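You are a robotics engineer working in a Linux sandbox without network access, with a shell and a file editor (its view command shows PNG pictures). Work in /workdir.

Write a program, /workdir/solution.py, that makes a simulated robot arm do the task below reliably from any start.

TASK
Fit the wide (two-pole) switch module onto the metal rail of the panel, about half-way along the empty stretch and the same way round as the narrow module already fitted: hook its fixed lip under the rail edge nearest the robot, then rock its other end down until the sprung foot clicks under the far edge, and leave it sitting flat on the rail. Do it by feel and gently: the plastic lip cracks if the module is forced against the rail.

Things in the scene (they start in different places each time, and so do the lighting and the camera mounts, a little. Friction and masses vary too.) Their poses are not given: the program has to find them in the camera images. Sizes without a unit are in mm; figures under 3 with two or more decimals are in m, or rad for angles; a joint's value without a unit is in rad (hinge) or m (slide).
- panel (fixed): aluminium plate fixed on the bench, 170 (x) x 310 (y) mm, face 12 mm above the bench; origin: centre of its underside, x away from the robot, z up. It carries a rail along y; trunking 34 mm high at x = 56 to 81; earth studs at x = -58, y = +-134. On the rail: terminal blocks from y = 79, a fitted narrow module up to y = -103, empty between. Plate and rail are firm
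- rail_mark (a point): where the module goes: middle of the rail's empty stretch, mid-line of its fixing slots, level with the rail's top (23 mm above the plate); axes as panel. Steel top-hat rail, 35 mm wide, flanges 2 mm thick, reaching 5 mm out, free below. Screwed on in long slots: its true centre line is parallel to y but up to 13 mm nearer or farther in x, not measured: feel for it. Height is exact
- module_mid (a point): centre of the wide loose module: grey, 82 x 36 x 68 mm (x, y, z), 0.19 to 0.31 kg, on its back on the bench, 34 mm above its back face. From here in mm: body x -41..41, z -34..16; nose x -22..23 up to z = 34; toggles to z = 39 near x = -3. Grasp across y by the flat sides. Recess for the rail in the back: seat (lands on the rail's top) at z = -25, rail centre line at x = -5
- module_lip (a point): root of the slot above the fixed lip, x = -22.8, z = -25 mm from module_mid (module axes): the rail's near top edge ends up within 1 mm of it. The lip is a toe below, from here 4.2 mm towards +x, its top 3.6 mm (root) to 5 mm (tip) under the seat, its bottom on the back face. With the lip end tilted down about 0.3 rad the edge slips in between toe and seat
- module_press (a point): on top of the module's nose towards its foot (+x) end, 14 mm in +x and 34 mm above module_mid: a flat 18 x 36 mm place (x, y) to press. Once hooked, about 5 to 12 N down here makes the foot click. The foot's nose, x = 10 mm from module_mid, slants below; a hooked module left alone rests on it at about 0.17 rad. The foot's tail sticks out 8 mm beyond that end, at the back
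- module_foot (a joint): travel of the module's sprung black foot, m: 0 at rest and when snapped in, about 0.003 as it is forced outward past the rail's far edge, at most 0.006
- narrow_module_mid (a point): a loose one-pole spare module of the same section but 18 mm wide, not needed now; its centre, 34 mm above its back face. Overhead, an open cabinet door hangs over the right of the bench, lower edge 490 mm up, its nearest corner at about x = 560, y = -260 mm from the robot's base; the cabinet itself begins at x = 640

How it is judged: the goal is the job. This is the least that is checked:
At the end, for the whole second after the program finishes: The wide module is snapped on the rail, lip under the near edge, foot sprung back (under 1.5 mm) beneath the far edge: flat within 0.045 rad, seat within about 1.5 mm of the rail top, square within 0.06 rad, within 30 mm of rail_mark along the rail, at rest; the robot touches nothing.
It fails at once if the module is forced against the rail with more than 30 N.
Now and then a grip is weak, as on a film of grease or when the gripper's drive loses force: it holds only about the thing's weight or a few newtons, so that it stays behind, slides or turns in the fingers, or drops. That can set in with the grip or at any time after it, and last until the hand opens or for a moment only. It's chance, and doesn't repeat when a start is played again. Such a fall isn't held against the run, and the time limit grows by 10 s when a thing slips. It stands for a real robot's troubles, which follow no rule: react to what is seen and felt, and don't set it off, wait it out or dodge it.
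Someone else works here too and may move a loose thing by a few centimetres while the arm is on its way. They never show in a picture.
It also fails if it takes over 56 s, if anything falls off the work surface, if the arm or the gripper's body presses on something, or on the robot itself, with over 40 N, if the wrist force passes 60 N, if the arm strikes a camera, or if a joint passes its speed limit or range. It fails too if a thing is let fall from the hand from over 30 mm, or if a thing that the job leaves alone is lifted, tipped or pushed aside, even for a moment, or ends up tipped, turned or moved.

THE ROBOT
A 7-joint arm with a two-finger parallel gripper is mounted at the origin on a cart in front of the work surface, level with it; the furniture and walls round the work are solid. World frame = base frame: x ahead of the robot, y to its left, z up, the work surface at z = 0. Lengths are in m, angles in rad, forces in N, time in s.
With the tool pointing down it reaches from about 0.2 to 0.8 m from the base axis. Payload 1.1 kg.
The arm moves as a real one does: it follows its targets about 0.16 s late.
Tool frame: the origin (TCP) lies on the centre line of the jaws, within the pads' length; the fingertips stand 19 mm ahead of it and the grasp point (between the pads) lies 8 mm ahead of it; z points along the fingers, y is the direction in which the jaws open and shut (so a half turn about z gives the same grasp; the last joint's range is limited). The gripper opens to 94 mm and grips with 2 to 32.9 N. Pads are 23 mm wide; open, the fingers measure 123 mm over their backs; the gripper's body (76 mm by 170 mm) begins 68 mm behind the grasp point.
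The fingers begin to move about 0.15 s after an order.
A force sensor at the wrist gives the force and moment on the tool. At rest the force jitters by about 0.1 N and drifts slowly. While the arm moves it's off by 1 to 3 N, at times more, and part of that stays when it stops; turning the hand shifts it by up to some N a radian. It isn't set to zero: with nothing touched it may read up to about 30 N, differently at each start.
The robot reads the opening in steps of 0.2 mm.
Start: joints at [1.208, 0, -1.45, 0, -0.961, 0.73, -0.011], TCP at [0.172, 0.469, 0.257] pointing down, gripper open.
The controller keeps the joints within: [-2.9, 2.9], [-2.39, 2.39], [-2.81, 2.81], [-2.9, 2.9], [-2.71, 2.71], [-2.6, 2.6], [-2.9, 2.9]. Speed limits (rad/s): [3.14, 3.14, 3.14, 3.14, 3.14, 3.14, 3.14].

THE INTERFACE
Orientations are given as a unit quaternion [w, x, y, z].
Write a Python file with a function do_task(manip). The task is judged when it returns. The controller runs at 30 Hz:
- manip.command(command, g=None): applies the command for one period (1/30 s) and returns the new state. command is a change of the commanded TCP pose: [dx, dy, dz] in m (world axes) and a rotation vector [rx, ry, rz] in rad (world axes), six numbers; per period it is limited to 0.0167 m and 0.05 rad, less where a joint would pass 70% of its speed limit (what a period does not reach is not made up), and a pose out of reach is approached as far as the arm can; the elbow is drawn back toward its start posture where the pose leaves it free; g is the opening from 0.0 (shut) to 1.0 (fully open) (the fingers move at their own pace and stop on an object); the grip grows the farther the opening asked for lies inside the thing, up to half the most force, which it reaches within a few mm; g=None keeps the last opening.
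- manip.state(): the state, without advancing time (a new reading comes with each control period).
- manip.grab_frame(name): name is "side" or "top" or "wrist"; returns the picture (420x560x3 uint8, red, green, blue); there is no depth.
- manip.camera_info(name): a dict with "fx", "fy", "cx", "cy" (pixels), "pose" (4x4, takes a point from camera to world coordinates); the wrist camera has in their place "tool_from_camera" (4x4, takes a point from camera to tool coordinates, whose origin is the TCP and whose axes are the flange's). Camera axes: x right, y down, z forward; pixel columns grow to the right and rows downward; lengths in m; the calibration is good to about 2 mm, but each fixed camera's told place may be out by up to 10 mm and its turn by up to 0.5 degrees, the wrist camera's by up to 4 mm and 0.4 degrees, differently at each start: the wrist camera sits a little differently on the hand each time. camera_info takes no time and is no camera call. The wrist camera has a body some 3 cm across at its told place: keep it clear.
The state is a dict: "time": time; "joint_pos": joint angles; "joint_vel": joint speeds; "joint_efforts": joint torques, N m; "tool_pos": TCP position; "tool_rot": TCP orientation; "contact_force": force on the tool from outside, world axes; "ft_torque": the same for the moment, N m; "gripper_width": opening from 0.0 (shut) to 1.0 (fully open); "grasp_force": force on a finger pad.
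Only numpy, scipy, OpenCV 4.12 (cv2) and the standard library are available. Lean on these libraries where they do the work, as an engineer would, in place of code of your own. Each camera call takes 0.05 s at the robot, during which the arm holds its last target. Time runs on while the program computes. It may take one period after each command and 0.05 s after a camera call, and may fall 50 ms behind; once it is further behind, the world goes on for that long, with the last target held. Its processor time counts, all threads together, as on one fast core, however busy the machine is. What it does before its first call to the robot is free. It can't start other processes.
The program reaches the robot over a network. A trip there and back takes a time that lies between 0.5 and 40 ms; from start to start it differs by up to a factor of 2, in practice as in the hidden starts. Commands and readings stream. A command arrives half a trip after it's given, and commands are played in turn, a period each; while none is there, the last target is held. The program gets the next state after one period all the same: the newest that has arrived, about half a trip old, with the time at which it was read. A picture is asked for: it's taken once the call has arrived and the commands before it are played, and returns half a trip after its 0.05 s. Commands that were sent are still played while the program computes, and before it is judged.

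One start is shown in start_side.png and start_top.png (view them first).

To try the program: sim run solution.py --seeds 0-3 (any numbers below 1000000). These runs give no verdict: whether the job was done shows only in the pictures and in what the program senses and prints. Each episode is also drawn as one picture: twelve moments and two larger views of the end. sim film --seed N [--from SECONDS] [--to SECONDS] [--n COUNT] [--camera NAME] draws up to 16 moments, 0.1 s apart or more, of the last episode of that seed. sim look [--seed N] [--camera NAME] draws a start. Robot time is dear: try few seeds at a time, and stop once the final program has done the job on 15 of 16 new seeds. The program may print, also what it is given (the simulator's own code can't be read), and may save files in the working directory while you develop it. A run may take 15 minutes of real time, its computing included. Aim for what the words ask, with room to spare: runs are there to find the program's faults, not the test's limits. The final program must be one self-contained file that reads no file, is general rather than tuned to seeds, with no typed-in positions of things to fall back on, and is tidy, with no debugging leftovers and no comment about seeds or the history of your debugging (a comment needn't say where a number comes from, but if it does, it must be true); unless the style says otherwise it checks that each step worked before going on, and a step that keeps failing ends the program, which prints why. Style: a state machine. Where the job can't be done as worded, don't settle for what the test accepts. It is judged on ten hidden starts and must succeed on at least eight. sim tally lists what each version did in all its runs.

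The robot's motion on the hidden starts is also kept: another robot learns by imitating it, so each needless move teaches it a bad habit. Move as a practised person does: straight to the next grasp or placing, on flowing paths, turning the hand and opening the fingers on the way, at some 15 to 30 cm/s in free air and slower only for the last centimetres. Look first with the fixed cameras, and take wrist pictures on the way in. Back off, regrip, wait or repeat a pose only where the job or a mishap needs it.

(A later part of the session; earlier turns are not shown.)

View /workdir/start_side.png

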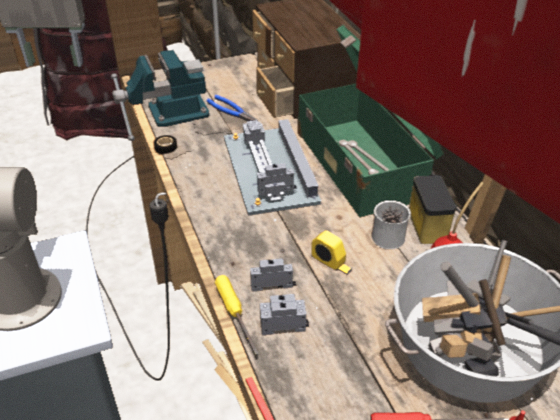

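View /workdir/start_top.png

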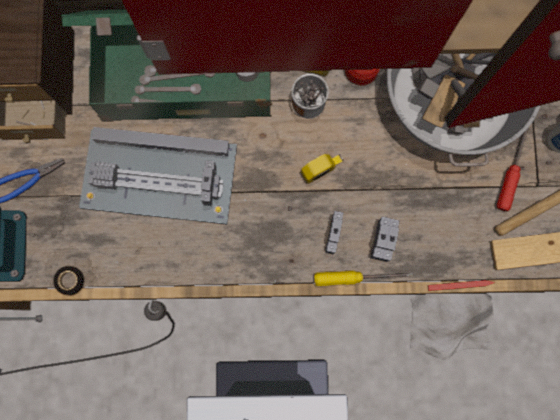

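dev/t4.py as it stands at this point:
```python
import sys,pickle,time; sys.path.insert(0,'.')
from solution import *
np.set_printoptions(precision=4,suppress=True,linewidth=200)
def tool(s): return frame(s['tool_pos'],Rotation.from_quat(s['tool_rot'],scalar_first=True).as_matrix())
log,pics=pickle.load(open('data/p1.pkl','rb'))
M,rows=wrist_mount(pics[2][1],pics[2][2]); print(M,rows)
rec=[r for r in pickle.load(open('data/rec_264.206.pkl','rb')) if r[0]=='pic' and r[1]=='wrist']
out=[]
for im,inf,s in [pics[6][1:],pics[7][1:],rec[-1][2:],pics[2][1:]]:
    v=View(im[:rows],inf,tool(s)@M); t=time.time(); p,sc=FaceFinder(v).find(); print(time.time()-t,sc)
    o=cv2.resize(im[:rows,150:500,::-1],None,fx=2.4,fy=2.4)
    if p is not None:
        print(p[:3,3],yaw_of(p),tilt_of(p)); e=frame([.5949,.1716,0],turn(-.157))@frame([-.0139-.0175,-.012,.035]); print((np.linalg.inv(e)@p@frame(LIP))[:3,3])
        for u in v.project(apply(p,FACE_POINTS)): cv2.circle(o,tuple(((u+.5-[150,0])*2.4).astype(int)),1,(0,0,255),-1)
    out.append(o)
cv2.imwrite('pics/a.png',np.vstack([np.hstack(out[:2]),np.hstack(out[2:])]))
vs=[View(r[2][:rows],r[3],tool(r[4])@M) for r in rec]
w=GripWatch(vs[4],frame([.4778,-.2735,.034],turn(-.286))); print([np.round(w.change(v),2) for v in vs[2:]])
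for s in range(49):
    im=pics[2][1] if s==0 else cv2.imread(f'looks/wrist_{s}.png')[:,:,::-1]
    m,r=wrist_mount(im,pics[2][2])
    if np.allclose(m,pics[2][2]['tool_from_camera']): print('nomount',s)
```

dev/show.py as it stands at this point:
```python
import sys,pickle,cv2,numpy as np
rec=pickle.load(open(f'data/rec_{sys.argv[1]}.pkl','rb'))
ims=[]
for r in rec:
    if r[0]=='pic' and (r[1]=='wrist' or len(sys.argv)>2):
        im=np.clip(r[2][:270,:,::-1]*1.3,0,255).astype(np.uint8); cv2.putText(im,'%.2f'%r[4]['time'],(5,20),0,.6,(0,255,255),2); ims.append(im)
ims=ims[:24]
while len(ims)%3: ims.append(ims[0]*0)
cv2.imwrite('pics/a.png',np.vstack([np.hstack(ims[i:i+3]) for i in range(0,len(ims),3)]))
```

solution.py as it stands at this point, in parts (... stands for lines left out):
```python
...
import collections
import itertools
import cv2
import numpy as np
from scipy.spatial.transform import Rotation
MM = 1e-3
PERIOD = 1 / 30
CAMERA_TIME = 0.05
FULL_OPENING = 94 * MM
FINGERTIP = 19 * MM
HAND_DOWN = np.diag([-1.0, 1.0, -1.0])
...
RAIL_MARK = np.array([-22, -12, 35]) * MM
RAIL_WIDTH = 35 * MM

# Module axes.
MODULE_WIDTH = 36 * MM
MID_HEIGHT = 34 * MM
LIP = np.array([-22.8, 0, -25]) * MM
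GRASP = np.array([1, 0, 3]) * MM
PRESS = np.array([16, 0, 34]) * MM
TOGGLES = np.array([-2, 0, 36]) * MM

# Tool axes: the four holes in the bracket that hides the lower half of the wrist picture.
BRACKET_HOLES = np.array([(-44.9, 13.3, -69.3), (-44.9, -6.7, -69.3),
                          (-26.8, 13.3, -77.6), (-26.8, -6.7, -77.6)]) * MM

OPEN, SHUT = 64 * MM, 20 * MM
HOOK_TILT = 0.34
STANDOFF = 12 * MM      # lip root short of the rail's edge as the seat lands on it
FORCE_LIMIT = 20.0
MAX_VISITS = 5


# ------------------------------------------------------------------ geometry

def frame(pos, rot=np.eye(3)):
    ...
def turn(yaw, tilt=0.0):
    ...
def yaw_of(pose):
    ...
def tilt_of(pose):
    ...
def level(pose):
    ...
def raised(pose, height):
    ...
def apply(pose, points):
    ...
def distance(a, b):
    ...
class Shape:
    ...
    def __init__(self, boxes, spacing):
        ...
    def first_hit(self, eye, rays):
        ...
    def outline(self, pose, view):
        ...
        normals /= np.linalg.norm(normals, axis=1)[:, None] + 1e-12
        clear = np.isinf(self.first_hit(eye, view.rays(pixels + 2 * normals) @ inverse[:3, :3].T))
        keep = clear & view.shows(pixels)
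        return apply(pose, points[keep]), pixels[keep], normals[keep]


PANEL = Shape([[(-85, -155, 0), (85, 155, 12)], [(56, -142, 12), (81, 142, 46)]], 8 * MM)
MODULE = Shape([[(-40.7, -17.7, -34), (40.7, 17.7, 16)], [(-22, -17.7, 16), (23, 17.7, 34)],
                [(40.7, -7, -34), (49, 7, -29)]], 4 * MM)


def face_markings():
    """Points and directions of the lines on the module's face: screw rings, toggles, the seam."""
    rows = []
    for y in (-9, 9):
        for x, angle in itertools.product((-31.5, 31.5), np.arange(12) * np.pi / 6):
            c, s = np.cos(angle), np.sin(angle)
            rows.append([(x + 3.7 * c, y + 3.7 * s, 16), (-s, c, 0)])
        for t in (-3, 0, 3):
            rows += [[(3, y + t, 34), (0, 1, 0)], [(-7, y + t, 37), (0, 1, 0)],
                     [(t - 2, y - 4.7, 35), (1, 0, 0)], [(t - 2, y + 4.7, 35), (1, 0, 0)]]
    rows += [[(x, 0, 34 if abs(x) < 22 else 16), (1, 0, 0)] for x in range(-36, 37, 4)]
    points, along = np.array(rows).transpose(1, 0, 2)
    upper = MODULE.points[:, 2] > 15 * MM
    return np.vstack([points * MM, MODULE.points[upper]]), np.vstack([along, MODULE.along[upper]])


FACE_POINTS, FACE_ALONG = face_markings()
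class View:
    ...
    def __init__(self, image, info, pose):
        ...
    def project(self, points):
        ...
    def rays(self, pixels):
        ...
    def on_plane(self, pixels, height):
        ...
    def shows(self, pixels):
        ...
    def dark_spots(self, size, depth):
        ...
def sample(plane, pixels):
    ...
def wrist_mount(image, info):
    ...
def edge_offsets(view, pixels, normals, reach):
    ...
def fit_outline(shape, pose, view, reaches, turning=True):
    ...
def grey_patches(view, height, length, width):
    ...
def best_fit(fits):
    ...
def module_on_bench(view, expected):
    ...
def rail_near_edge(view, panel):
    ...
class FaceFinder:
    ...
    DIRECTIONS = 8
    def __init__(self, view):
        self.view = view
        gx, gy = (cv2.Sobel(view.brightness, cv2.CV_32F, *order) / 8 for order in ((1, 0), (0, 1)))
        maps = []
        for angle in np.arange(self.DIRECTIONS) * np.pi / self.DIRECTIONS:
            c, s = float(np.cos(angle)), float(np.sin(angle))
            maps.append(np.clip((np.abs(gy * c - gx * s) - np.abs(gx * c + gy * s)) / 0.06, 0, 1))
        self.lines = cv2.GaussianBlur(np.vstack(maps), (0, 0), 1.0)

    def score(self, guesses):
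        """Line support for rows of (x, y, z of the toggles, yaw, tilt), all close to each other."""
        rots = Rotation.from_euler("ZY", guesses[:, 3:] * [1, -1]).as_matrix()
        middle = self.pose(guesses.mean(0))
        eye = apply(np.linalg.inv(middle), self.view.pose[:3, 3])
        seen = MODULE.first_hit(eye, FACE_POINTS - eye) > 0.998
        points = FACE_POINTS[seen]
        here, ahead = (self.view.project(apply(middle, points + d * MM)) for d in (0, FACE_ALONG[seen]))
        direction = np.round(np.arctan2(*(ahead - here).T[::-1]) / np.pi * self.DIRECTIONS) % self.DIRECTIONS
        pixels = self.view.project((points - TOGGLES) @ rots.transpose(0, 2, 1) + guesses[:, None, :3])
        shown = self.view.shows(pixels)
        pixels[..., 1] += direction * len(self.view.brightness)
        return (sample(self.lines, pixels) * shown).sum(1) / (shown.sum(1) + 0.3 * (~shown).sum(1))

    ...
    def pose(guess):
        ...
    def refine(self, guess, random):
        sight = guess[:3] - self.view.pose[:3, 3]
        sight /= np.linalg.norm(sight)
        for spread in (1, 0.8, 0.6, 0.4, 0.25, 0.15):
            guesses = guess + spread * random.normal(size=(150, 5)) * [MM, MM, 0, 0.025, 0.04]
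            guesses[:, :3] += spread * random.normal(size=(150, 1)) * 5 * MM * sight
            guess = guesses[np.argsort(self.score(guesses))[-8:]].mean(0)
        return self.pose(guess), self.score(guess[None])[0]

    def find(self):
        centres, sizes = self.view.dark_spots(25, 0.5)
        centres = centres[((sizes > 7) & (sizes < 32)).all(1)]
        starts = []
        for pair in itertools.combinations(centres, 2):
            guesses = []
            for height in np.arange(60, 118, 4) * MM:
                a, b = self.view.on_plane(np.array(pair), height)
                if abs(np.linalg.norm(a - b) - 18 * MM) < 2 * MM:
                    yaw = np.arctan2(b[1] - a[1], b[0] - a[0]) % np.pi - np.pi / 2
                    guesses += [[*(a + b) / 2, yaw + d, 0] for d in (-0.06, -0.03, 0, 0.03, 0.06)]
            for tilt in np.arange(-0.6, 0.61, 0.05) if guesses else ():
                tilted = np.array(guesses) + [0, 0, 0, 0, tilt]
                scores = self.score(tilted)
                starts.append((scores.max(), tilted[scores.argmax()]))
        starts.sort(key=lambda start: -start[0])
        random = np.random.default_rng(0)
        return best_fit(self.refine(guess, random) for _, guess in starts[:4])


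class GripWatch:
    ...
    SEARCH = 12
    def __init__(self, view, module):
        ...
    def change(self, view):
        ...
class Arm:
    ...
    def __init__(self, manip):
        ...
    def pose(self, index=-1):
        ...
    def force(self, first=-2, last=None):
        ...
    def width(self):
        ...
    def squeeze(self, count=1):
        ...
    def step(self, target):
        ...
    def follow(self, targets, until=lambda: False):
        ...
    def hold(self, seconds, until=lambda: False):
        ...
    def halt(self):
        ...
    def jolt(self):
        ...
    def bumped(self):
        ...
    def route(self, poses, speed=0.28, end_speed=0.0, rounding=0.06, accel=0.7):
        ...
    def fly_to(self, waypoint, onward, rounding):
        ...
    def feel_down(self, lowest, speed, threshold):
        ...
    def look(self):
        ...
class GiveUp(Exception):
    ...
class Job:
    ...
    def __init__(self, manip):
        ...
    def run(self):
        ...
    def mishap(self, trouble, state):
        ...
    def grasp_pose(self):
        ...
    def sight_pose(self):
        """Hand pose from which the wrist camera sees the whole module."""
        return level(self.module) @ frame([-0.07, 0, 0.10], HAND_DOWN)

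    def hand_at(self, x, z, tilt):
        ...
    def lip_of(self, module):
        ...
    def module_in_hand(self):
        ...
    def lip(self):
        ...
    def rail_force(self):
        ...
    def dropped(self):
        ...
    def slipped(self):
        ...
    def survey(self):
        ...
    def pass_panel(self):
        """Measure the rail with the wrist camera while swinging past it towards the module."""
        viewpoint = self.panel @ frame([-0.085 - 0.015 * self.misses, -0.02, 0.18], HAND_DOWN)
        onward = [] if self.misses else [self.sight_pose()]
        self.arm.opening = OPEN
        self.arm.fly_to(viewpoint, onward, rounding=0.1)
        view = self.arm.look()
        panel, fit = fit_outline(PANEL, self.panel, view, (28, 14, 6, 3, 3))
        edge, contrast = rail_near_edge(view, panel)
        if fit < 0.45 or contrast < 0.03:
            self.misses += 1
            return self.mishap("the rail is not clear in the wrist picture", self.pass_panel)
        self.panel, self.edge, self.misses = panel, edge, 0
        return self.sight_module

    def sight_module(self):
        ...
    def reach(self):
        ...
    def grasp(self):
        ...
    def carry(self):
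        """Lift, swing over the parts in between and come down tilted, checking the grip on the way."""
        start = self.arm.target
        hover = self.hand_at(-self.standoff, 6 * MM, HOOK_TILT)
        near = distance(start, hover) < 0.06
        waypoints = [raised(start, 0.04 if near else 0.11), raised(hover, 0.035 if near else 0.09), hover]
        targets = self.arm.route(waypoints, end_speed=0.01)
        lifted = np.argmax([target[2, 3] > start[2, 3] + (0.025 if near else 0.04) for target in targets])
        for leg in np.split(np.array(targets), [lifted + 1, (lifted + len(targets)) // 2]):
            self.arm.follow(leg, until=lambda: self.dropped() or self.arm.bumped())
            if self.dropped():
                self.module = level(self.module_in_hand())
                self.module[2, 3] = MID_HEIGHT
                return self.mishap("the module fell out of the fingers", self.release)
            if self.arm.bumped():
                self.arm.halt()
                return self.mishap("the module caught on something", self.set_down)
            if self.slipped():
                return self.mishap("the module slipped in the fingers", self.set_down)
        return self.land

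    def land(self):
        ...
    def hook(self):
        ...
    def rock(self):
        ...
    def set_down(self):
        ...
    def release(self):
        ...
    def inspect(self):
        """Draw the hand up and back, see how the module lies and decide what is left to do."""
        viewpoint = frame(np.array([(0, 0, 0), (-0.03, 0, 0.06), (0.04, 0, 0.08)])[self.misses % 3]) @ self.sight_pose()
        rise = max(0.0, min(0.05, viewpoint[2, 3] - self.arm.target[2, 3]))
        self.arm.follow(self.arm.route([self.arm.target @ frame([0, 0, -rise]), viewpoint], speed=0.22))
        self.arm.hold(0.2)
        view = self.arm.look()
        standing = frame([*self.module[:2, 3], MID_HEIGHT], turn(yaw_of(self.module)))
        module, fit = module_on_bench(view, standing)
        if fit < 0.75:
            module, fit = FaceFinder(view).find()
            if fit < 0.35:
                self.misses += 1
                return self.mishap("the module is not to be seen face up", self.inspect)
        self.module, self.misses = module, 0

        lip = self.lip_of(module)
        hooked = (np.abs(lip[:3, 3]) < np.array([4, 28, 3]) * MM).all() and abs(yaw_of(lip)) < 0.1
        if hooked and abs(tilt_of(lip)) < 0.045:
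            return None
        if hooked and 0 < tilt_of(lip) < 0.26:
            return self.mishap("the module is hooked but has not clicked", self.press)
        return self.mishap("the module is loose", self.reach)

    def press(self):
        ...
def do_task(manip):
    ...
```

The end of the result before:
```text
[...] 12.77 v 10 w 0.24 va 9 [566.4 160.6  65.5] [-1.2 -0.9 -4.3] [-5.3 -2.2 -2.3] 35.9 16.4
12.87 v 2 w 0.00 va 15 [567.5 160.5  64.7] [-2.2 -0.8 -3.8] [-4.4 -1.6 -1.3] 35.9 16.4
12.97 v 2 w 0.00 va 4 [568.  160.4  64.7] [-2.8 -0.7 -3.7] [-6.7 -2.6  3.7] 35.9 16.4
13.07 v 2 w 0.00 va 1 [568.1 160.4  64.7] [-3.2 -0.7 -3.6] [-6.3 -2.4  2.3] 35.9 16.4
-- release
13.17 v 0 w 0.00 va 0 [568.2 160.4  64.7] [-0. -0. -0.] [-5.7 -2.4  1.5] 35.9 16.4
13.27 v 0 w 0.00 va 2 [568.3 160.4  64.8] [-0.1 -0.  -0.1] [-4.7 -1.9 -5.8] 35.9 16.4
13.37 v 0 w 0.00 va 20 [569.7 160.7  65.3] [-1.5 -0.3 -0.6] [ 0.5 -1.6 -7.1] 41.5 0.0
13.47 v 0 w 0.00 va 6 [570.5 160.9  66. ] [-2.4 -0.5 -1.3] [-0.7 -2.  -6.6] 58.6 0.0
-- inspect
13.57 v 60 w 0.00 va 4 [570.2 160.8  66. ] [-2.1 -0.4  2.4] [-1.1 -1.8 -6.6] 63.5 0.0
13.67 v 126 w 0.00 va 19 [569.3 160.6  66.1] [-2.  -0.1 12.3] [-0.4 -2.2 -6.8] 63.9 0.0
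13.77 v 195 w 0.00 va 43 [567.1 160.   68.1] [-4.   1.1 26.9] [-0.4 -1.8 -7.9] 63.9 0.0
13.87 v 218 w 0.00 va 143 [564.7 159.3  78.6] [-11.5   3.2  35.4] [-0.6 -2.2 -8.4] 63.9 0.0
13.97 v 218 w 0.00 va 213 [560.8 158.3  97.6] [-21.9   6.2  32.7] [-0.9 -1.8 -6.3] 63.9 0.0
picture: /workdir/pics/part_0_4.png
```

```bash
cd /workdir; cat > dev/t5.py <<'E'
import sys,pickle,time; sys.path.insert(0,'.')
from solution import *
np.set_printoptions(precision=4,suppress=True,linewidth=200)
def tool(s): return frame(s['tool_pos'],Rotation.from_quat(s['tool_rot'],scalar_first=True).as_matrix())
rec=[r for r in pickle.load(open('data/rec_264.206.pkl','rb')) if r[0]=='pic' and r[1]=='wrist']
M,rows=wrist_mount(rec[0][2],rec[0][3])
im,inf,s=rec[-1][2:]; v=View(im[:rows],inf,tool(s)@M); p,sc=FaceFinder(v).find()
q=level(p); q[:3,3]+=apply(p,[0,0,.025])-apply(q,[0,0,.025]); q[2,3]=.06
out=[]
for z in (16,34,39):
    xs=np.arange(50,-50,-.1)*MM; ys=np.arange(25,-25,-.1)*MM
    G=np.stack(np.broadcast_arrays(xs[:,None],ys[None],z*MM),-1); r=np.clip(sample(im[:,:,::-1].copy(),v.project(apply(q,G)))*1.6,0,255).astype(np.uint8)
    for x in range(-45,50,5): cv2.putText(r,str(x),(0,(50-x)*10),0,.45,(0,0,255)); cv2.line(r,(30,(50-x)*10),(90,(50-x)*10),(0,0,255)); cv2.line(r,(240,(50-x)*10),(260,(50-x)*10),(0,0,255))
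    for y in (-18,-9,9,18): cv2.line(r,((25-y)*10,0),((25-y)*10,999),(0,255,255))
    out.append(r)
cv2.imwrite('pics/a.png',np.hstack(out))
E
python3 dev/t5.py
```

View /workdir/pics/a.png

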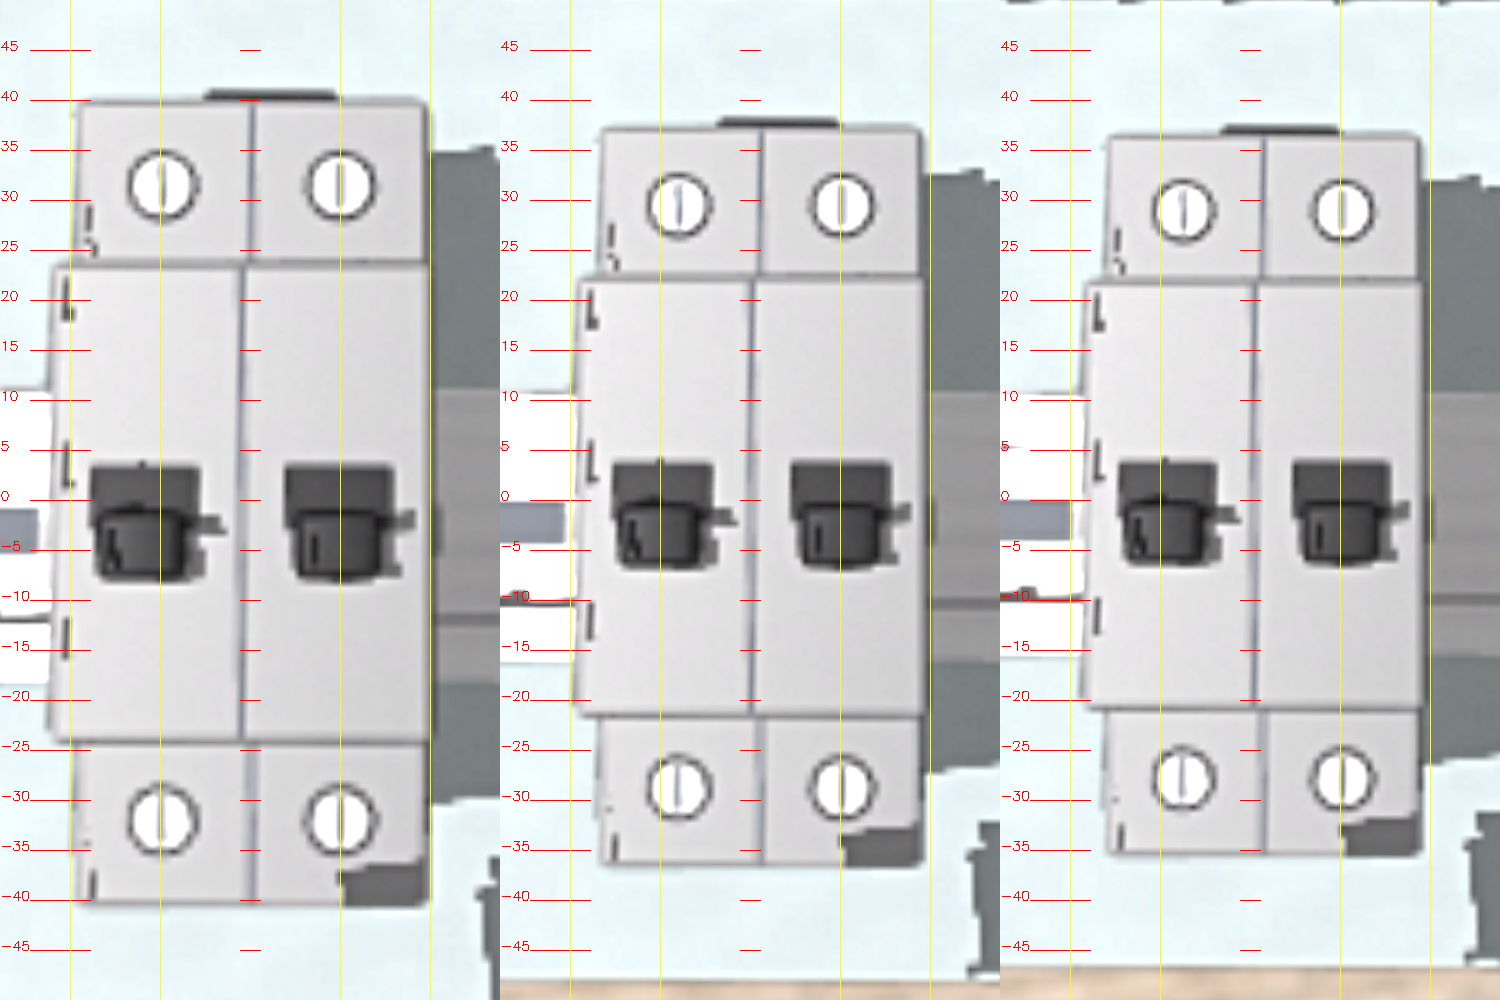

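```bash
cd /workdir; python3 - <<'E'
s=open('solution.py').read()
def rep(a,b):
    global s
    assert s.count(a)==1,a
    s=s.replace(a,b)
rep("[[(-40.7, -17.7, -34), (40.7, 17.7, 16)], [(-22, -17.7, 16), (23, 17.7, 34)],\n                [(40.7,","[[(-40.6, -17.6, -34), (40.6, 17.6, 16)], [(-21.7, -17.6, 16), (22.7, 17.6, 34)],\n                [(40.6,")
rep("(-31.5, 31.5)","(-32, 32)"); rep("(x + 3.7 * c, y + 3.7 * s, 16)","(x + 3.5 * c, y + 3.5 * s, 16)")
rep("""[[(3, y + t, 34), (0, 1, 0)], [(-7, y + t, 37), (0, 1, 0)],
                     [(t - 2, y - 4.7, 35), (1, 0, 0)], [(t - 2, y + 4.7, 35), (1, 0, 0)]]""","""[[(4, y + t, 34), (0, 1, 0)], [(-6.3, y + t, 37), (0, 1, 0)],
                     [(t, y - 4.8, 34), (1, 0, 0)], [(t, y + 4.8, 34), (1, 0, 0)]]""")
rep("TOGGLES = np.array([-2, 0, 36])","TOGGLES = np.array([-1, 0, 36])")
rep("""        self.lines = cv2.GaussianBlur(np.vstack(maps), (0, 0), 1.0)

    def score(self, guesses):""","""        self.sharp, self.blurred = (cv2.GaussianBlur(np.vstack(maps), (0, 0), sigma) for sigma in (1.0, 2.0))

    def score(self, guesses, lines):""")
rep("sample(self.lines, pixels)","sample(lines, pixels)")
rep("for spread in (1, 0.8, 0.6, 0.4, 0.25, 0.15):","for spread in (1.4, 1.1, 0.8, 0.6, 0.4, 0.25, 0.15):")
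rep("""            guess = guesses[np.argsort(self.score(guesses))[-8:]].mean(0)
        return self.pose(guess), self.score(guess[None])[0]""","""            scores = self.score(guesses, self.blurred if spread > 1 else self.sharp)
            guess = guesses[np.argsort(scores)[-8:]].mean(0)
        return self.pose(guess), self.score(guess[None], self.sharp)[0]""")
rep("< 2 * MM:\n                    yaw","< 3 * MM:\n                    yaw")
rep("for d in (-0.06, -0.03, 0, 0.03, 0.06)]","for d in (-0.1, -0.05, 0, 0.05, 0.1)]")
rep("np.arange(-0.6, 0.61, 0.05)","np.arange(-0.63, 0.64, 0.07)")
rep("self.score(tilted)","self.score(tilted, self.blurred)")
rep("starts[:4]","starts[:5]")
rep("STANDOFF = 12 * MM ","STANDOFF = 11 * MM ")
rep("self.hand_at(-self.standoff, 6 * MM, HOOK_TILT)","self.hand_at(-self.standoff, 4 * MM, HOOK_TILT)")
rep("[-0.085 - 0.015 * self.misses, -0.02, 0.18]","[-0.1 + 0.02 * self.misses, -0.02, 0.18]")
rep("frame([-0.07, 0, 0.10], HAND_DOWN)","frame([-0.06, 0, 0.11], HAND_DOWN)")
open('solution.py','w').write(s)
E
python3 dev/t4.py | head -16
cat > dev/mk.sh <<'E'
#!/bin/bash
# usage: mk.sh name state delay duration width_mm ; duration<0: until the hand opens
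cat solution.py dev/wrap.py > dev/f_$1.py
cat >> dev/f_$1.py <<F
_f={}
def FAULT(job,g):
    t=job.arm.states[-1]['time']
    if job.cur=='$2' and 't' not in _f: _f['t']=t+$3
    if 't' in _f and t>=_f['t'] and not _f.get('over'):
        if g>.5 or ($4>0 and t>_f['t']+$4): _f['over']=1; print('  fault over %.1f'%t); return g
        if not _f.get('on'): _f['on']=1; print('  fault on %.1f'%t)
        return $5/94
    return g
F
E
chmod +x dev/mk.sh; dev/mk.sh A carry 0 -1 35.8; dev/mk.sh B hook 0 -1 35.8;  dev/mk.sh D carry 1.1 0.5 39; sim run dev/f_A.py --seeds 5; sim run dev/f_B.py --seeds 6; sim run dev/f_D.py --seeds 8
```

```text
[[-0.0006  0.9662  0.2578 -0.0722]
 [-1.     -0.0007  0.0002 -0.0074]
 [ 0.0004 -0.2578  0.9662 -0.1318]
 [ 0.      0.      0.      1.    ]] 223
0.12790679931640625 0.5593193494356595
[ 0.4796 -0.271   0.0337] -0.2836888238647998 0.019547874121708803
[-0.0354 -0.4404 -0.0268]
0.12981653213500977 0.21037505902862091
[ 0.4623 -0.4405  0.0434] 1.4490107002553954 -0.6547448338924007
[-0.0027 -0.6466  0.0025]
0.2491755485534668 0.7863374487754026
[0.5622 0.1641 0.0556] -0.1346775221887037 -0.003903968445627997
[-0.0227 -0.001  -0.0043]
0.019223928451538086 0.0
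[array([16.28,  0.34]), array([0.  , 0.84]), array([0., 1.]), array([0.  , 0.64]), array([0.  , 0.76]), array([0.  , 0.77]), array([1.  , 0.67]), array([15.62,  0.04])]
seed 5: ran (15.99 s, 0.12 s of it while the program computed)
  peaks (forces smoothed over 0.04 s; joint_speed as a share of its limit): {'wrist_N': 13.71, 'joint_speed': 0.2}
  printed:
      [0.0] survey (455.1 -237.9 34.0 y-0.195 t0.000)(602.0 218.6 0.0 y-0.079 t0.000) | b0.99 b0.98
      [2.0] pass_panel (548.0 214.1 35.0 y-0.068 t0.000) mount [ 4.1  1.7 -2. ] 191 | o0.89 r0.24
      [3.6] sight_module (456.6 -234.3 34.0 y-0.156 t0.000) | m1.00
      [4.6] reach (455.7 -234.3 34.0 y-0.156 t0.000) | o1.00
      [5.1] grasp (456.4 -233.2 34.0 y-0.156 t0.000)[1.2 0.  4.6] | o0.97
      fault on 5.1
      [8.0] carry  | w0.0/0.93 w0.0/0.88 w0.0/0.83
      [9.4] land lip [-10.5  -5. ] F [-2.6  6.6] peak 7.5 | w0.0/0.82
      [11.3] hook lip [1.2 0.4] F [-3.7 -1.8] peak 7.6 | w1.0/0.74
      [13.0] rock lip [ 4.  -0.6] F [-3.5 12.1] peak 16.0 | 
      fault over 13.0
      [13.4] release  | 
      [14.6] inspect lip (0.5 2.5 -1.9 y-0.001 t0.006) | b0.17 m0.17 b0.72
    Done: the module is snapped on the rail.
    rec 99753
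seed 5 drawn, picture: /workdir/pics/film_8_5.png
1 run
seed 6: ran (15.77 s, 0.12 s of it while the program computed)
  peaks (forces smoothed over 0.04 s; joint_speed as a share of its limit): {'wrist_N': 14.25, 'joint_speed': 0.26}
  printed:
      [0.0] survey (437.7 -241.6 34.0 y0.220 t0.000)(591.3 171.6 0.0 y-0.037 t0.000) | b0.98 b0.97
      [2.1] pass_panel (561.5 165.6 35.0 y-0.034 t0.000) mount [0.6 2.1 3.7] 215 | o0.74 r0.25
      [3.6] sight_module (434.8 -231.6 34.0 y0.216 t0.000) | m0.87
      [4.6] reach (434.2 -232.6 34.0 y0.216 t0.000) | o1.00
      [5.1] grasp (434.2 -230.5 34.0 y0.216 t0.000)[1.8 0.  4.6] | o0.95
      [7.8] carry  | w0.0/0.98 w0.0/0.93 w0.0/0.89
      [9.2] land lip [-10.6  -5.1] F [-2.7  6.2] peak 7.3 | w0.0/0.89
      fault on 9.2
      [11.1] hook lip [1.7 0.4] F [-3.8 -1.6] peak 7.4 | w1.0/0.83
      [12.9] rock lip [ 4.7 -0.7] F [-3.9 11.7] peak 16.0 | 
      fault over 12.9
      [13.2] release  | 
      [14.3] inspect lip (0.9 3.1 -2.8 y0.000 t-0.003) | b0.10 m0.10 b0.75
    Done: the module is snapped on the rail.
    rec 20208
seed 6 drawn, picture: /workdir/pics/film_9_6.png
1 run
seed 8: ran (20.32 s, 0.13 s of it while the program computed)
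  peaks (forces smoothed over 0.04 s; joint_speed as a share of its limit): {'wrist_N': 10.31, 'joint_speed': 0.2}; upsets: ['module was moved 16 mm at 3.3 s']
  printed:
      [0.0] survey (443.9 -275.3 34.0 y-0.161 t0.000)(584.7 234.5 0.0 y0.094 t0.000) | b0.98 b1.00
      [1.9] pass_panel (552.9 222.6 35.0 y0.100 t0.000) mount [-0.5 -1.6  1. ] 216 | o0.84 r0.25
      [3.7] sight_module (453.2 -254.5 34.0 y-0.145 t0.000) | b0.99 m0.99
      [4.7] reach (454.2 -253.6 34.0 y-0.145 t0.000) | o1.00
      [5.2] grasp (453.5 -253.5 34.0 y-0.145 t0.000)[2.3 0.  4.6] | o0.97
      fault on 6.3
    6.8 s: the module slipped in the fingers; next: set_down
      [6.8] carry  | w0.0/0.97 w16.3/0.09
      fault over 6.8
    7.1 s: the module fell out of the fingers; next: release
      [7.1] set_down  | 
      [7.1] release  | 
    8.2 s: the module is loose; next: reach
      [8.2] inspect lip (-51.4 -264.9 -26.0 y-0.540 t0.000) | b0.94 m0.94
      [9.7] reach (548.9 -56.4 34.0 y-0.440 t0.000) | o1.00
      [10.2] grasp (548.9 -56.4 34.0 y-0.440 t0.000)[1.7 0.  4.7] | o0.64
      [12.4] carry  | w0.0/0.86 w0.0/0.83 w0.0/0.87
      [13.8] land lip [-10.6  -4.7] F [-3.1  6.8] peak 8.1 | w0.0/0.87
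      [15.6] hook lip [0.3 0.5] F [-5.  -0.4] peak 8.1 | w0.0/0.87
      [17.4] rock lip [ 1.7 -0.2] F [-5.5  9.5] peak 15.6 | 
      [17.7] release  | 
      [18.9] inspect lip (0.2 1.0 -2.0 y0.002 t-0.007) | b0.01 m0.01 b0.75
    Done: the module is snapped on the rail.
    rec 90859
seed 8 drawn, picture: /workdir/pics/film_10_8.png
1 run
```

```bash
cd /workdir; python3 dev/show.py 90859; sim film --seed 8 --from 6.2 --to 10.5 --n 12 --camera side
```

View /workdir/pics/a.png

```text
picture: /workdir/pics/part_1_8.png
```

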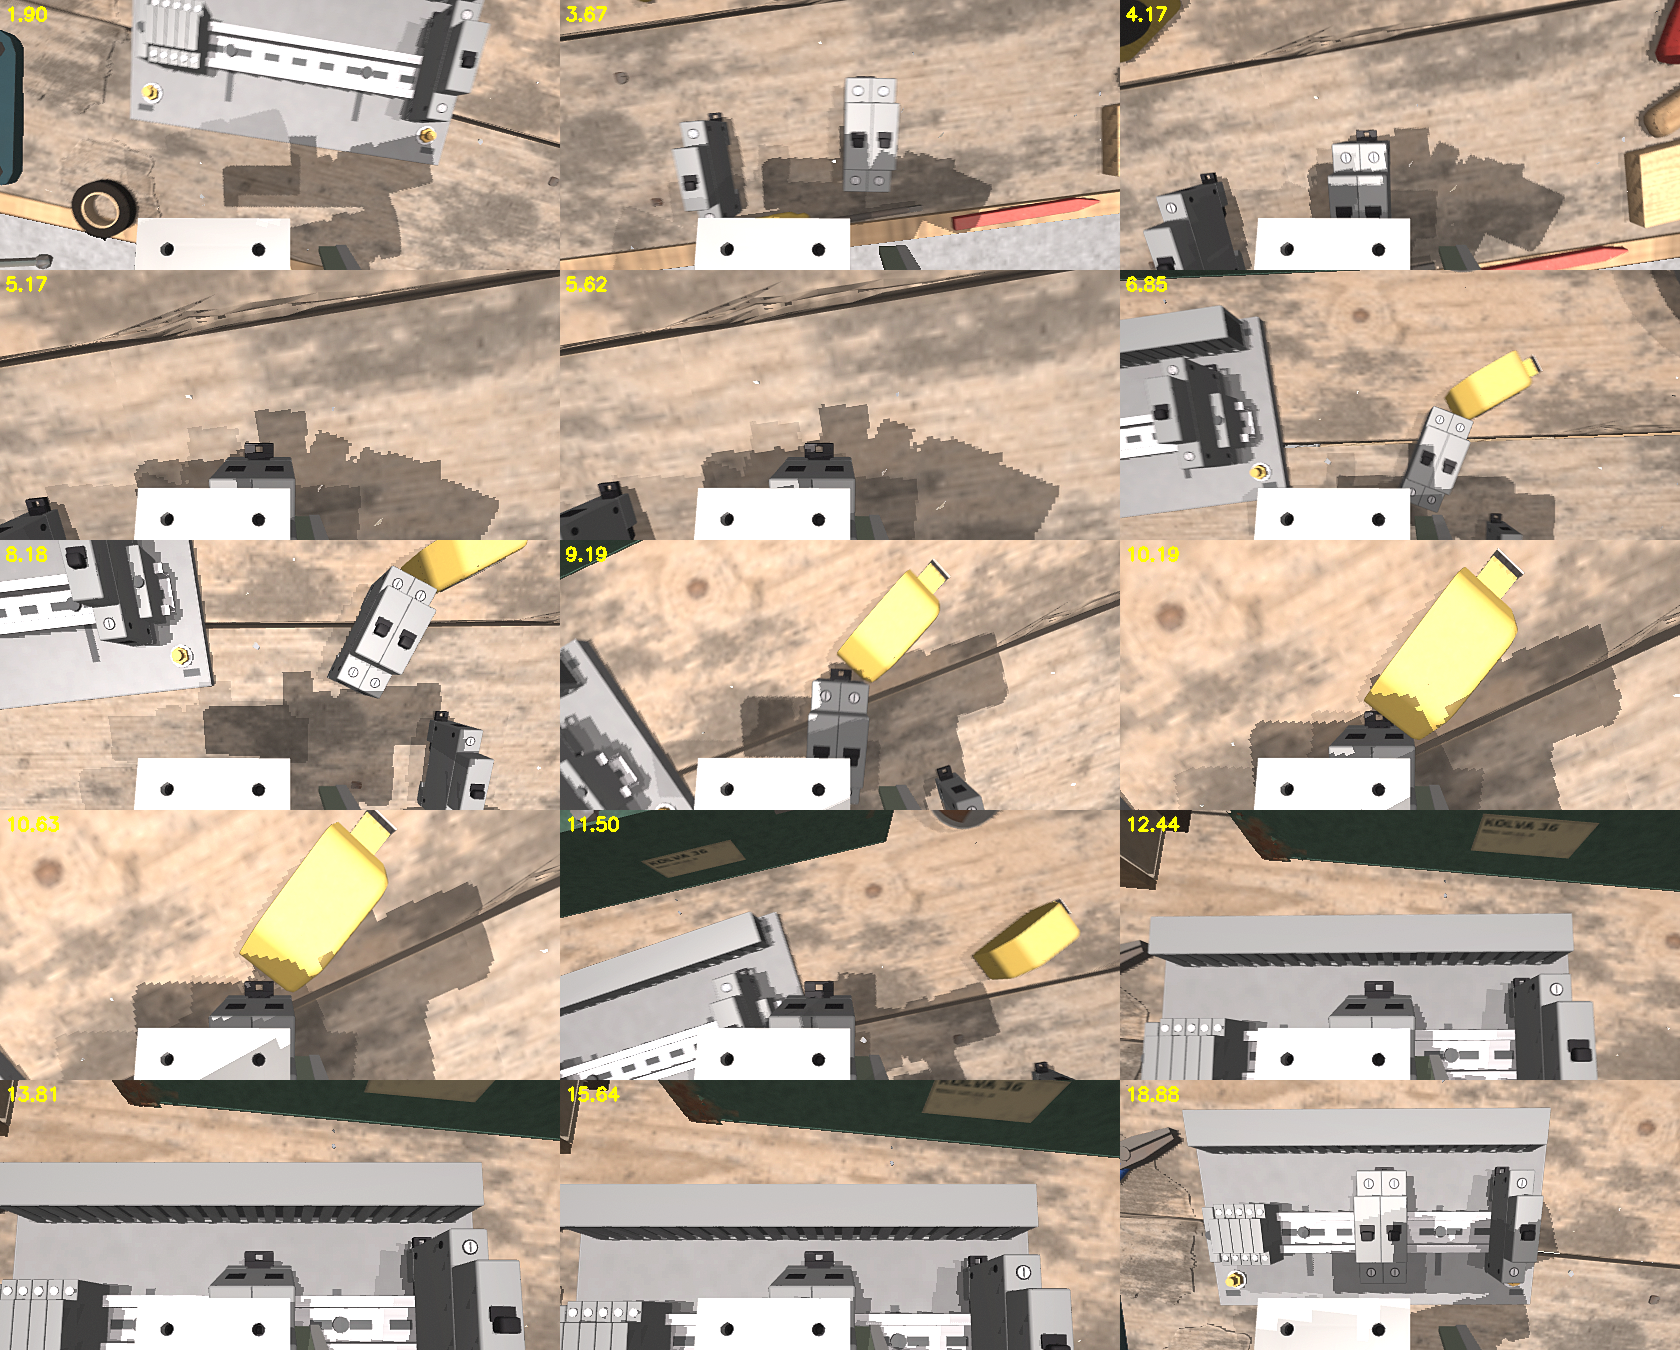

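```bash
cd /workdir; sed -i 's/\[-0.1 + 0.02 \* self.misses, -0.02, 0.18\]/[-0.085 + 0.015 * self.misses, -0.02, 0.18]/; s/np.array(\[4, 28, 3\])/np.array([4, 28, 5])/' solution.py; cat solution.py dev/wrap.py > dev/run.py; sim run dev/run.py --seeds 20-29 > out1.txt; grep -v -E "release|drawn" out1.txt | cut -c1-190
```

```text
seed 20: ran (15.94 s, 0.24 s of it while the program computed)
  peaks (forces smoothed over 0.04 s; joint_speed as a share of its limit): {'wrist_N': 12.24, 'joint_speed': 0.2}; upsets: ['module was moved 26 mm at 2.9 s']
  printed:
      [0.0] survey (449.1 -285.7 34.0 y-0.143 t0.000)(579.1 177.3 0.0 y0.010 t0.000) | b1.00 b0.95
      [2.1] pass_panel (538.1 174.2 35.0 y0.011 t0.000) mount [0.6 0.8 0.8] 210 | o0.88 r0.25
      [3.7] sight_module (434.5 -291.2 34.0 y-0.125 t0.000) | m1.00
      [4.6] reach (433.8 -291.7 34.0 y-0.125 t0.000) | o0.94
      [5.1] grasp (434.5 -290.8 34.0 y-0.125 t0.000)[1.1 0.  4.7] | o0.95
      [8.0] carry  | w0.0/0.95 w0.0/0.79 w0.0/0.77
      [9.3] land lip [-10.6  -4.6] F [-2.8  6.6] peak 7.9 | w0.0/0.77
      [11.2] hook lip [-0.1  0.7] F [-5.1 -0.5] peak 7.9 | w0.0/0.77
      [12.9] rock lip [ 1.8 -0.2] F [-6.1 10.2] peak 13.6 | 
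      [14.4] inspect lip (-0.2 3.0 -0.7 y-0.001 t0.004) | b0.18 m0.18 b0.73
    Done: the module is snapped on the rail.
    rec 90671
seed 21: ran (16.12 s, 0.17 s of it while the program computed)
  peaks (forces smoothed over 0.04 s; joint_speed as a share of its limit): {'wrist_N': 10.36, 'joint_speed': 0.27}
  printed:
      [0.0] survey (494.5 -260.3 34.0 y0.095 t0.000)(612.5 211.6 0.0 y-0.141 t0.000) | b0.98 b0.97
      [2.0] pass_panel (561.9 193.8 35.0 y-0.131 t0.000) mount [2.  0.  1.3] 205 | o0.81 r0.24
      [3.8] sight_module (484.7 -264.5 34.0 y0.113 t0.000) | m0.98
      [4.7] reach (484.6 -264.9 34.0 y0.113 t0.000) | o1.00
      [5.2] grasp (484.1 -264.9 34.0 y0.113 t0.000)[2.  0.  4.6] | o0.97
      [8.1] carry  | w0.0/0.96 w0.0/0.92 w0.0/0.82
      [9.5] land lip [-10.7  -4.8] F [-2.5  6.3] peak 7.6 | w0.0/0.82
      [11.4] hook lip [0.2 0.8] F [-5.8 -0.2] peak 8.0 | w0.0/0.82
      [13.1] rock lip [ 1.7 -0.3] F [-5.6  9.7] peak 13.5 | 
      [14.6] inspect lip (0.5 1.6 -1.5 y-0.000 t-0.005) | b0.10 m0.10 b0.76
    Done: the module is snapped on the rail.
    rec 50651
seed 22: ran (15.47 s, 0.12 s of it while the program computed)
  peaks (forces smoothed over 0.04 s; joint_speed as a share of its limit): {'wrist_N': 10.68, 'joint_speed': 0.2}
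  printed:
      [0.0] survey (435.6 -128.4 34.0 y-0.273 t0.000)(584.1 156.7 0.0 y0.048 t0.000) | b1.00 b0.98
      [2.1] pass_panel (544.6 148.0 35.0 y0.063 t0.000) mount [-1.6  0.8 -1.5] 216 | o0.89 r0.23
      [3.1] sight_module (438.8 -122.3 34.0 y-0.262 t0.000) | m1.00
      [4.1] reach (437.7 -122.7 34.0 y-0.262 t0.000) | o0.99
      [4.6] grasp (438.2 -121.6 34.0 y-0.262 t0.000)[1.4 0.  4.6] | o0.97
      [6.9] carry  | w0.0/0.97 w0.0/0.89 w0.0/0.94
      [8.2] land lip [-10.6  -4.2] F [-3.5  7.2] peak 8.7 | w0.0/0.94
      [9.9] hook lip [-0.7  1.2] F [-4.9 -1. ] peak 8.7 | w0.0/0.93
      [11.6] rock lip [ 1.  -0.3] F [-6.2  9.3] peak 13.7 | 
    13.1 s: the module is not to be seen face up; next: inspect
      [13.1] inspect lip (1.0 0.6 -0.3 y-0.000 t0.010) | b0.00 m0.00 b0.00
      [14.0] inspect lip (-0.1 2.5 -1.9 y-0.002 t-0.005) | b0.00 m0.00 b0.74
    Done: the module is snapped on the rail.
    rec 46062
seed 23: ran (15.39 s, 0.23 s of it while the program computed)
  peaks (forces smoothed over 0.04 s; joint_speed as a share of its limit): {'wrist_N': 10.22, 'joint_speed': 0.23}; upsets: ['module was moved 27 mm at 2.5 s']
  printed:
      [0.0] survey (471.7 -133.2 34.0 y-0.086 t0.000)(600.8 196.9 0.0 y-0.140 t0.000) | b0.98 b0.88
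      [2.1] pass_panel (558.2 196.8 35.0 y-0.127 t0.000) mount [-0.2  0.7  3.9] 219 | o0.75 r0.24
      [3.3] sight_module (491.3 -107.5 34.0 y-0.086 t0.000) | b0.99 m0.99
      [4.3] reach (490.7 -108.5 34.0 y-0.086 t0.000) | o0.98
      [4.8] grasp (491.8 -107.3 34.0 y-0.086 t0.000)[0.8 0.  4.7] | o0.98
      [7.2] carry  | w0.0/0.99 w0.0/0.99 w0.0/0.96
      [8.6] land lip [-10.7  -5.1] F [-2.5  6.1] peak 7.2 | w0.0/0.96
      [10.6] hook lip [1.3 0.5] F [-5.2 -0.6] peak 7.3 | w0.0/0.96
      [12.3] rock lip [ 2.7 -0.3] F [-5.9  9.5] peak 13.5 | 
      [13.9] inspect lip (1.0 2.2 -2.1 y0.000 t-0.000) | b0.08 m0.08 b0.72
    Done: the module is snapped on the rail.
    rec 68634
seed 24: ran (19.06 s, 0.32 s of it while the program computed)
  peaks (forces smoothed over 0.04 s; joint_speed as a share of its limit): {'wrist_N': 22.76, 'joint_speed': 0.23}; upsets: ['module was moved 35 mm at 2.9 s']
  printed:
      [0.0] survey (476.0 -262.6 34.0 y-0.055 t0.000)(573.9 193.2 0.0 y0.004 t0.000) | b1.00 b0.99
      [2.0] pass_panel (543.7 170.2 35.0 y0.011 t0.000) mount [ 4.2 -3.2 -1.4] 192 | o0.81 r0.25
      [3.6] sight_module (450.8 -286.4 34.0 y-0.033 t0.000) | b0.91 m0.91
      [4.5] reach (449.8 -287.2 34.0 y-0.033 t0.000) | o1.00
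      [5.0] grasp (449.8 -287.3 34.0 y-0.033 t0.000)[1.5 0.  4.6] | o0.97
      [7.9] carry  | w0.0/0.94 w0.0/0.92 w0.0/0.88
      [9.2] land lip [-9.9 -4.6] F [-0.8  3. ] peak 3.1 | w1.4/0.71
      [11.8] hook lip [7.9 2. ] F [-6.8 -0.2] peak 6.9 | w7.3/0.21
    13.3 s: the module is hooked but has not clicked; next: press
      [13.3] inspect lip (1.3 1.5 -1.3 y-0.001 t0.188) | b0.21 m0.21 b0.72
      [15.6] press lip [ 0.4 -0. ] F [-0.1  2.1] peak 2.3 | 
      [16.5] rock lip [2.2 0.2] F [-6.5 21.5] peak 23.4 | 
      [17.6] inspect lip (-1.8 1.6 -2.1 y0.021 t0.007) | b0.31 m0.31 b0.73
    Done: the module is snapped on the rail.
    rec 31685
seed 25: ran (15.38 s, 0.2 s of it while the program computed)
  peaks (forces smoothed over 0.04 s; joint_speed as a share of its limit): {'wrist_N': 10.98, 'joint_speed': 0.31}
  printed:
      [0.0] survey (445.6 -244.5 34.0 y0.256 t0.000)(566.2 136.5 0.0 y-0.040 t0.000) | b1.00 b0.99
      [2.1] pass_panel (523.0 133.1 35.0 y-0.036 t0.000) mount [-1.9 -2.3  0.8] 221 | o0.77 r0.24
      [3.6] sight_module (453.6 -239.2 34.0 y0.254 t0.000) | m1.00
      [4.5] reach (453.0 -240.4 34.0 y0.254 t0.000) | o0.97
      [5.0] grasp (452.9 -239.4 34.0 y0.254 t0.000)[2.1 0.  4.7] | o0.93
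      [7.6] carry  | w0.0/0.99 w0.0/0.97 w0.0/0.94
      [8.9] land lip [-10.6  -4.2] F [-3.   6.8] peak 8.0 | w0.0/0.96
      [10.6] hook lip [-0.1  1. ] F [-5.  -0.9] peak 8.3 | w0.0/0.96
      [12.4] rock lip [ 1.8 -0.2] F [-6.  10.3] peak 13.7 | 
      [13.9] inspect lip (0.3 2.5 -1.7 y0.000 t-0.003) | b0.16 m0.16 b0.74
    Done: the module is snapped on the rail.
    rec 90513
seed 26: ran (14.76 s, 0.13 s of it while the program computed)
  peaks (forces smoothed over 0.04 s; joint_speed as a share of its limit): {'wrist_N': 10.43, 'joint_speed': 0.2}
  printed:
      [0.0] survey (452.1 -133.2 34.0 y-0.104 t0.000)(579.8 167.9 0.0 y0.066 t0.000) | b1.00 b0.99
      [2.1] pass_panel (558.3 149.6 35.0 y0.069 t0.000) mount [-3.  -0.   1.3] 226 | o0.85 r0.15
      [3.2] sight_module (461.9 -140.3 34.0 y-0.089 t0.000) | m0.85
      [4.1] reach (463.9 -136.9 34.0 y-0.089 t0.000) | o0.91
      [4.6] grasp (463.2 -135.6 34.0 y-0.089 t0.000)[2.6 0.  4.7] | o0.98
      [6.9] carry  | w0.0/1.00 w0.0/0.91 w0.0/0.87
      [8.3] land lip [-10.6  -4.4] F [-3.6  7.3] peak 8.9 | w0.0/0.83
      [10.1] hook lip [0.1 1. ] F [-5.  -0.5] peak 9.0 | w0.0/0.84
      [11.9] rock lip [ 1.7 -0.3] F [-6.3 10.1] peak 13.7 | 
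      [13.3] inspect lip (-0.3 2.4 -1.5 y0.004 t-0.005) | b0.00 m0.00 b0.76
    Done: the module is snapped on the rail.
    rec 95588
seed 27: ran (26.52 s, 0.47 s of it while the program computed)
  peaks (forces smoothed over 0.04 s; joint_speed as a share of its limit): {'wrist_N': 12.69, 'joint_speed': 0.23}; upsets: ['module was moved 32 mm at 2.4 s']
  printed:
      [0.0] survey (456.2 -111.9 34.0 y-0.189 t0.000)(602.9 167.9 0.0 y-0.054 t0.000) | b1.00 b0.97
      [2.1] pass_panel (567.9 162.2 35.0 y-0.051 t0.000) mount [ 0.6  2.8 -1.5] 207 | o0.88 r0.25
      [3.2] sight_module (456.3 -137.8 34.0 y-0.180 t0.000) | b0.88 m0.88
      [4.2] reach (455.4 -138.1 34.0 y-0.180 t0.000) | o1.00
      [4.7] grasp (455.8 -137.0 34.0 y-0.180 t0.000)[1.5 0.  4.6] | o1.00
      [7.1] carry  | w0.0/0.98 w0.0/0.93 w0.0/0.94
      [8.2] land lip [-9.9 -2.4] F [-0.5  3.5] peak 3.6 | w3.2/0.74
    9.7 s: the module is loose; next: reach
      [9.7] inspect lip (-24.7 1.9 -7.9 y-0.005 t0.344) | b0.00 m0.00 b0.70
      [11.1] reach (556.4 164.6 58.3 y-0.056 t0.344) | 
      [11.6] grasp (556.4 164.6 58.3 y-0.056 t0.344)[1.2 0.  4.5] | o0.00
    12.3 s: the module slipped in the fingers; next: set_down
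      [12.3] carry  | w2.0/0.94 w4.0/0.92
      [14.2] set_down  | 
    15.7 s: the module is loose; next: reach
      [15.7] inspect lip (-23.6 3.6 -9.6 y-0.002 t0.357) | b0.18 m0.18 b0.72
      [17.1] reach (557.1 166.3 56.8 y-0.054 t0.357) | 
      [17.6] grasp (557.1 166.3 56.8 y-0.054 t0.357)[1.4 0.  4.5] | o0.00
      [18.6] carry  | w0.0/0.86 w0.0/0.98 w0.0/0.98
      [20.0] land lip [-10.5  -4.7] F [-3.   6.4] peak 8.2 | w0.0/0.96
      [21.8] hook lip [0.1 0.8] F [-5.1 -1.3] peak 8.3 | w0.0/0.93
      [23.6] rock lip [ 1.6 -0.3] F [-7.2 10.9] peak 14.8 | 
      [25.1] inspect lip (0.2 1.9 -1.1 y-0.001 t-0.002) | b0.00 m0.00 b0.74
    Done: the module is snapped on the rail.
    rec 38205
seed 28: ran (21.4 s, 0.28 s of it while the program computed)
  peaks (forces smoothed over 0.04 s; joint_speed as a share of its limit): {'wrist_N': 11.64, 'joint_speed': 0.3}
  printed:
      [0.0] survey (461.5 -101.7 34.0 y0.190 t0.000)(601.1 241.7 0.0 y-0.151 t0.000) | b1.00 b1.00
      [2.0] pass_panel (551.0 225.6 35.0 y-0.151 t0.000) mount [ 2.2 -1.9 -1.5] 200 | o0.90 r0.25
      [3.3] sight_module (462.1 -111.1 34.0 y0.197 t0.000) | m1.00
      [4.2] reach (461.2 -111.5 34.0 y0.197 t0.000) | o0.95
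      [4.7] grasp (461.3 -111.5 34.0 y0.197 t0.000)[1.6 0.  4.6] | o0.97
      [7.2] carry  | w0.0/0.96 w1.4/0.82 w1.4/0.79
      [8.2] land lip [-10.6  -0.9] F [-1.5  5.1] peak 5.5 | w1.4/0.79
      [9.3] hook lip [-2.5  4.2] F [ 0.1 -0.4] peak 5.6 | 
    10.8 s: the module is loose; next: reach
      [10.8] inspect lip (-5.6 1.1 -2.3 y0.002 t0.271) | b0.22 m0.22 b0.69
      [12.2] reach (560.7 225.2 62.9 y-0.149 t0.271) | 
      [12.7] grasp (560.7 225.2 62.9 y-0.149 t0.271)[1.3 0.  4.5] | o0.09
      [13.7] carry  | w0.0/0.98 w0.0/0.98 w0.0/0.98
      [15.1] land lip [-10.6  -4.7] F [-2.4  6.3] peak 7.6 | w0.0/0.98
      [16.7] hook lip [-0.5  0.5] F [-4.5 -1.2] peak 7.8 | w0.0/0.89
      [18.5] rock lip [ 0.9 -0.5] F [-6.2 10.1] peak 13.9 | 
      [20.0] inspect lip (0.3 1.6 -2.1 y-0.004 t0.003) | b0.01 m0.01 b0.73
    Done: the module is snapped on the rail.
    rec 5006
seed 29: ran (14.66 s, 0.23 s of it while the program computed)
  peaks (forces smoothed over 0.04 s; joint_speed as a share of its limit): {'wrist_N': 13.67, 'joint_speed': 0.27}
  printed:
      [0.0] survey (434.6 -134.2 34.0 y0.075 t0.000)(566.2 191.5 0.0 y-0.072 t0.000) | b0.99 b0.96
      [2.0] pass_panel (523.1 183.3 35.0 y-0.073 t0.000) mount [-2.4  0.8  2.5] 226 | o0.89 r0.19
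      [3.3] sight_module (437.4 -134.9 34.0 y0.096 t0.000) | m0.83
      [4.2] reach (437.5 -133.6 34.0 y0.096 t0.000) | o0.96
      [4.7] grasp (436.6 -133.2 34.0 y0.096 t0.000)[2.5 0.  4.6] | o0.98
      [7.1] carry  | w0.0/0.98 w0.0/0.94 w0.0/0.91
      [8.3] land lip [-10.7  -3.9] F [-3.1  6.3] peak 7.7 | w0.0/0.86
      [9.9] hook lip [-1.5  1.2] F [-4.8 -0.6] peak 8.1 | w0.0/0.84
      [11.7] rock lip [ 0.7 -0.2] F [-5.4 12.4] peak 15.8 | 
      [13.2] inspect lip (-2.2 2.7 -2.1 y0.006 t-0.004) | b0.05 m0.05 b0.74
    Done: the module is snapped on the rail.
    rec 58601
10 run
```

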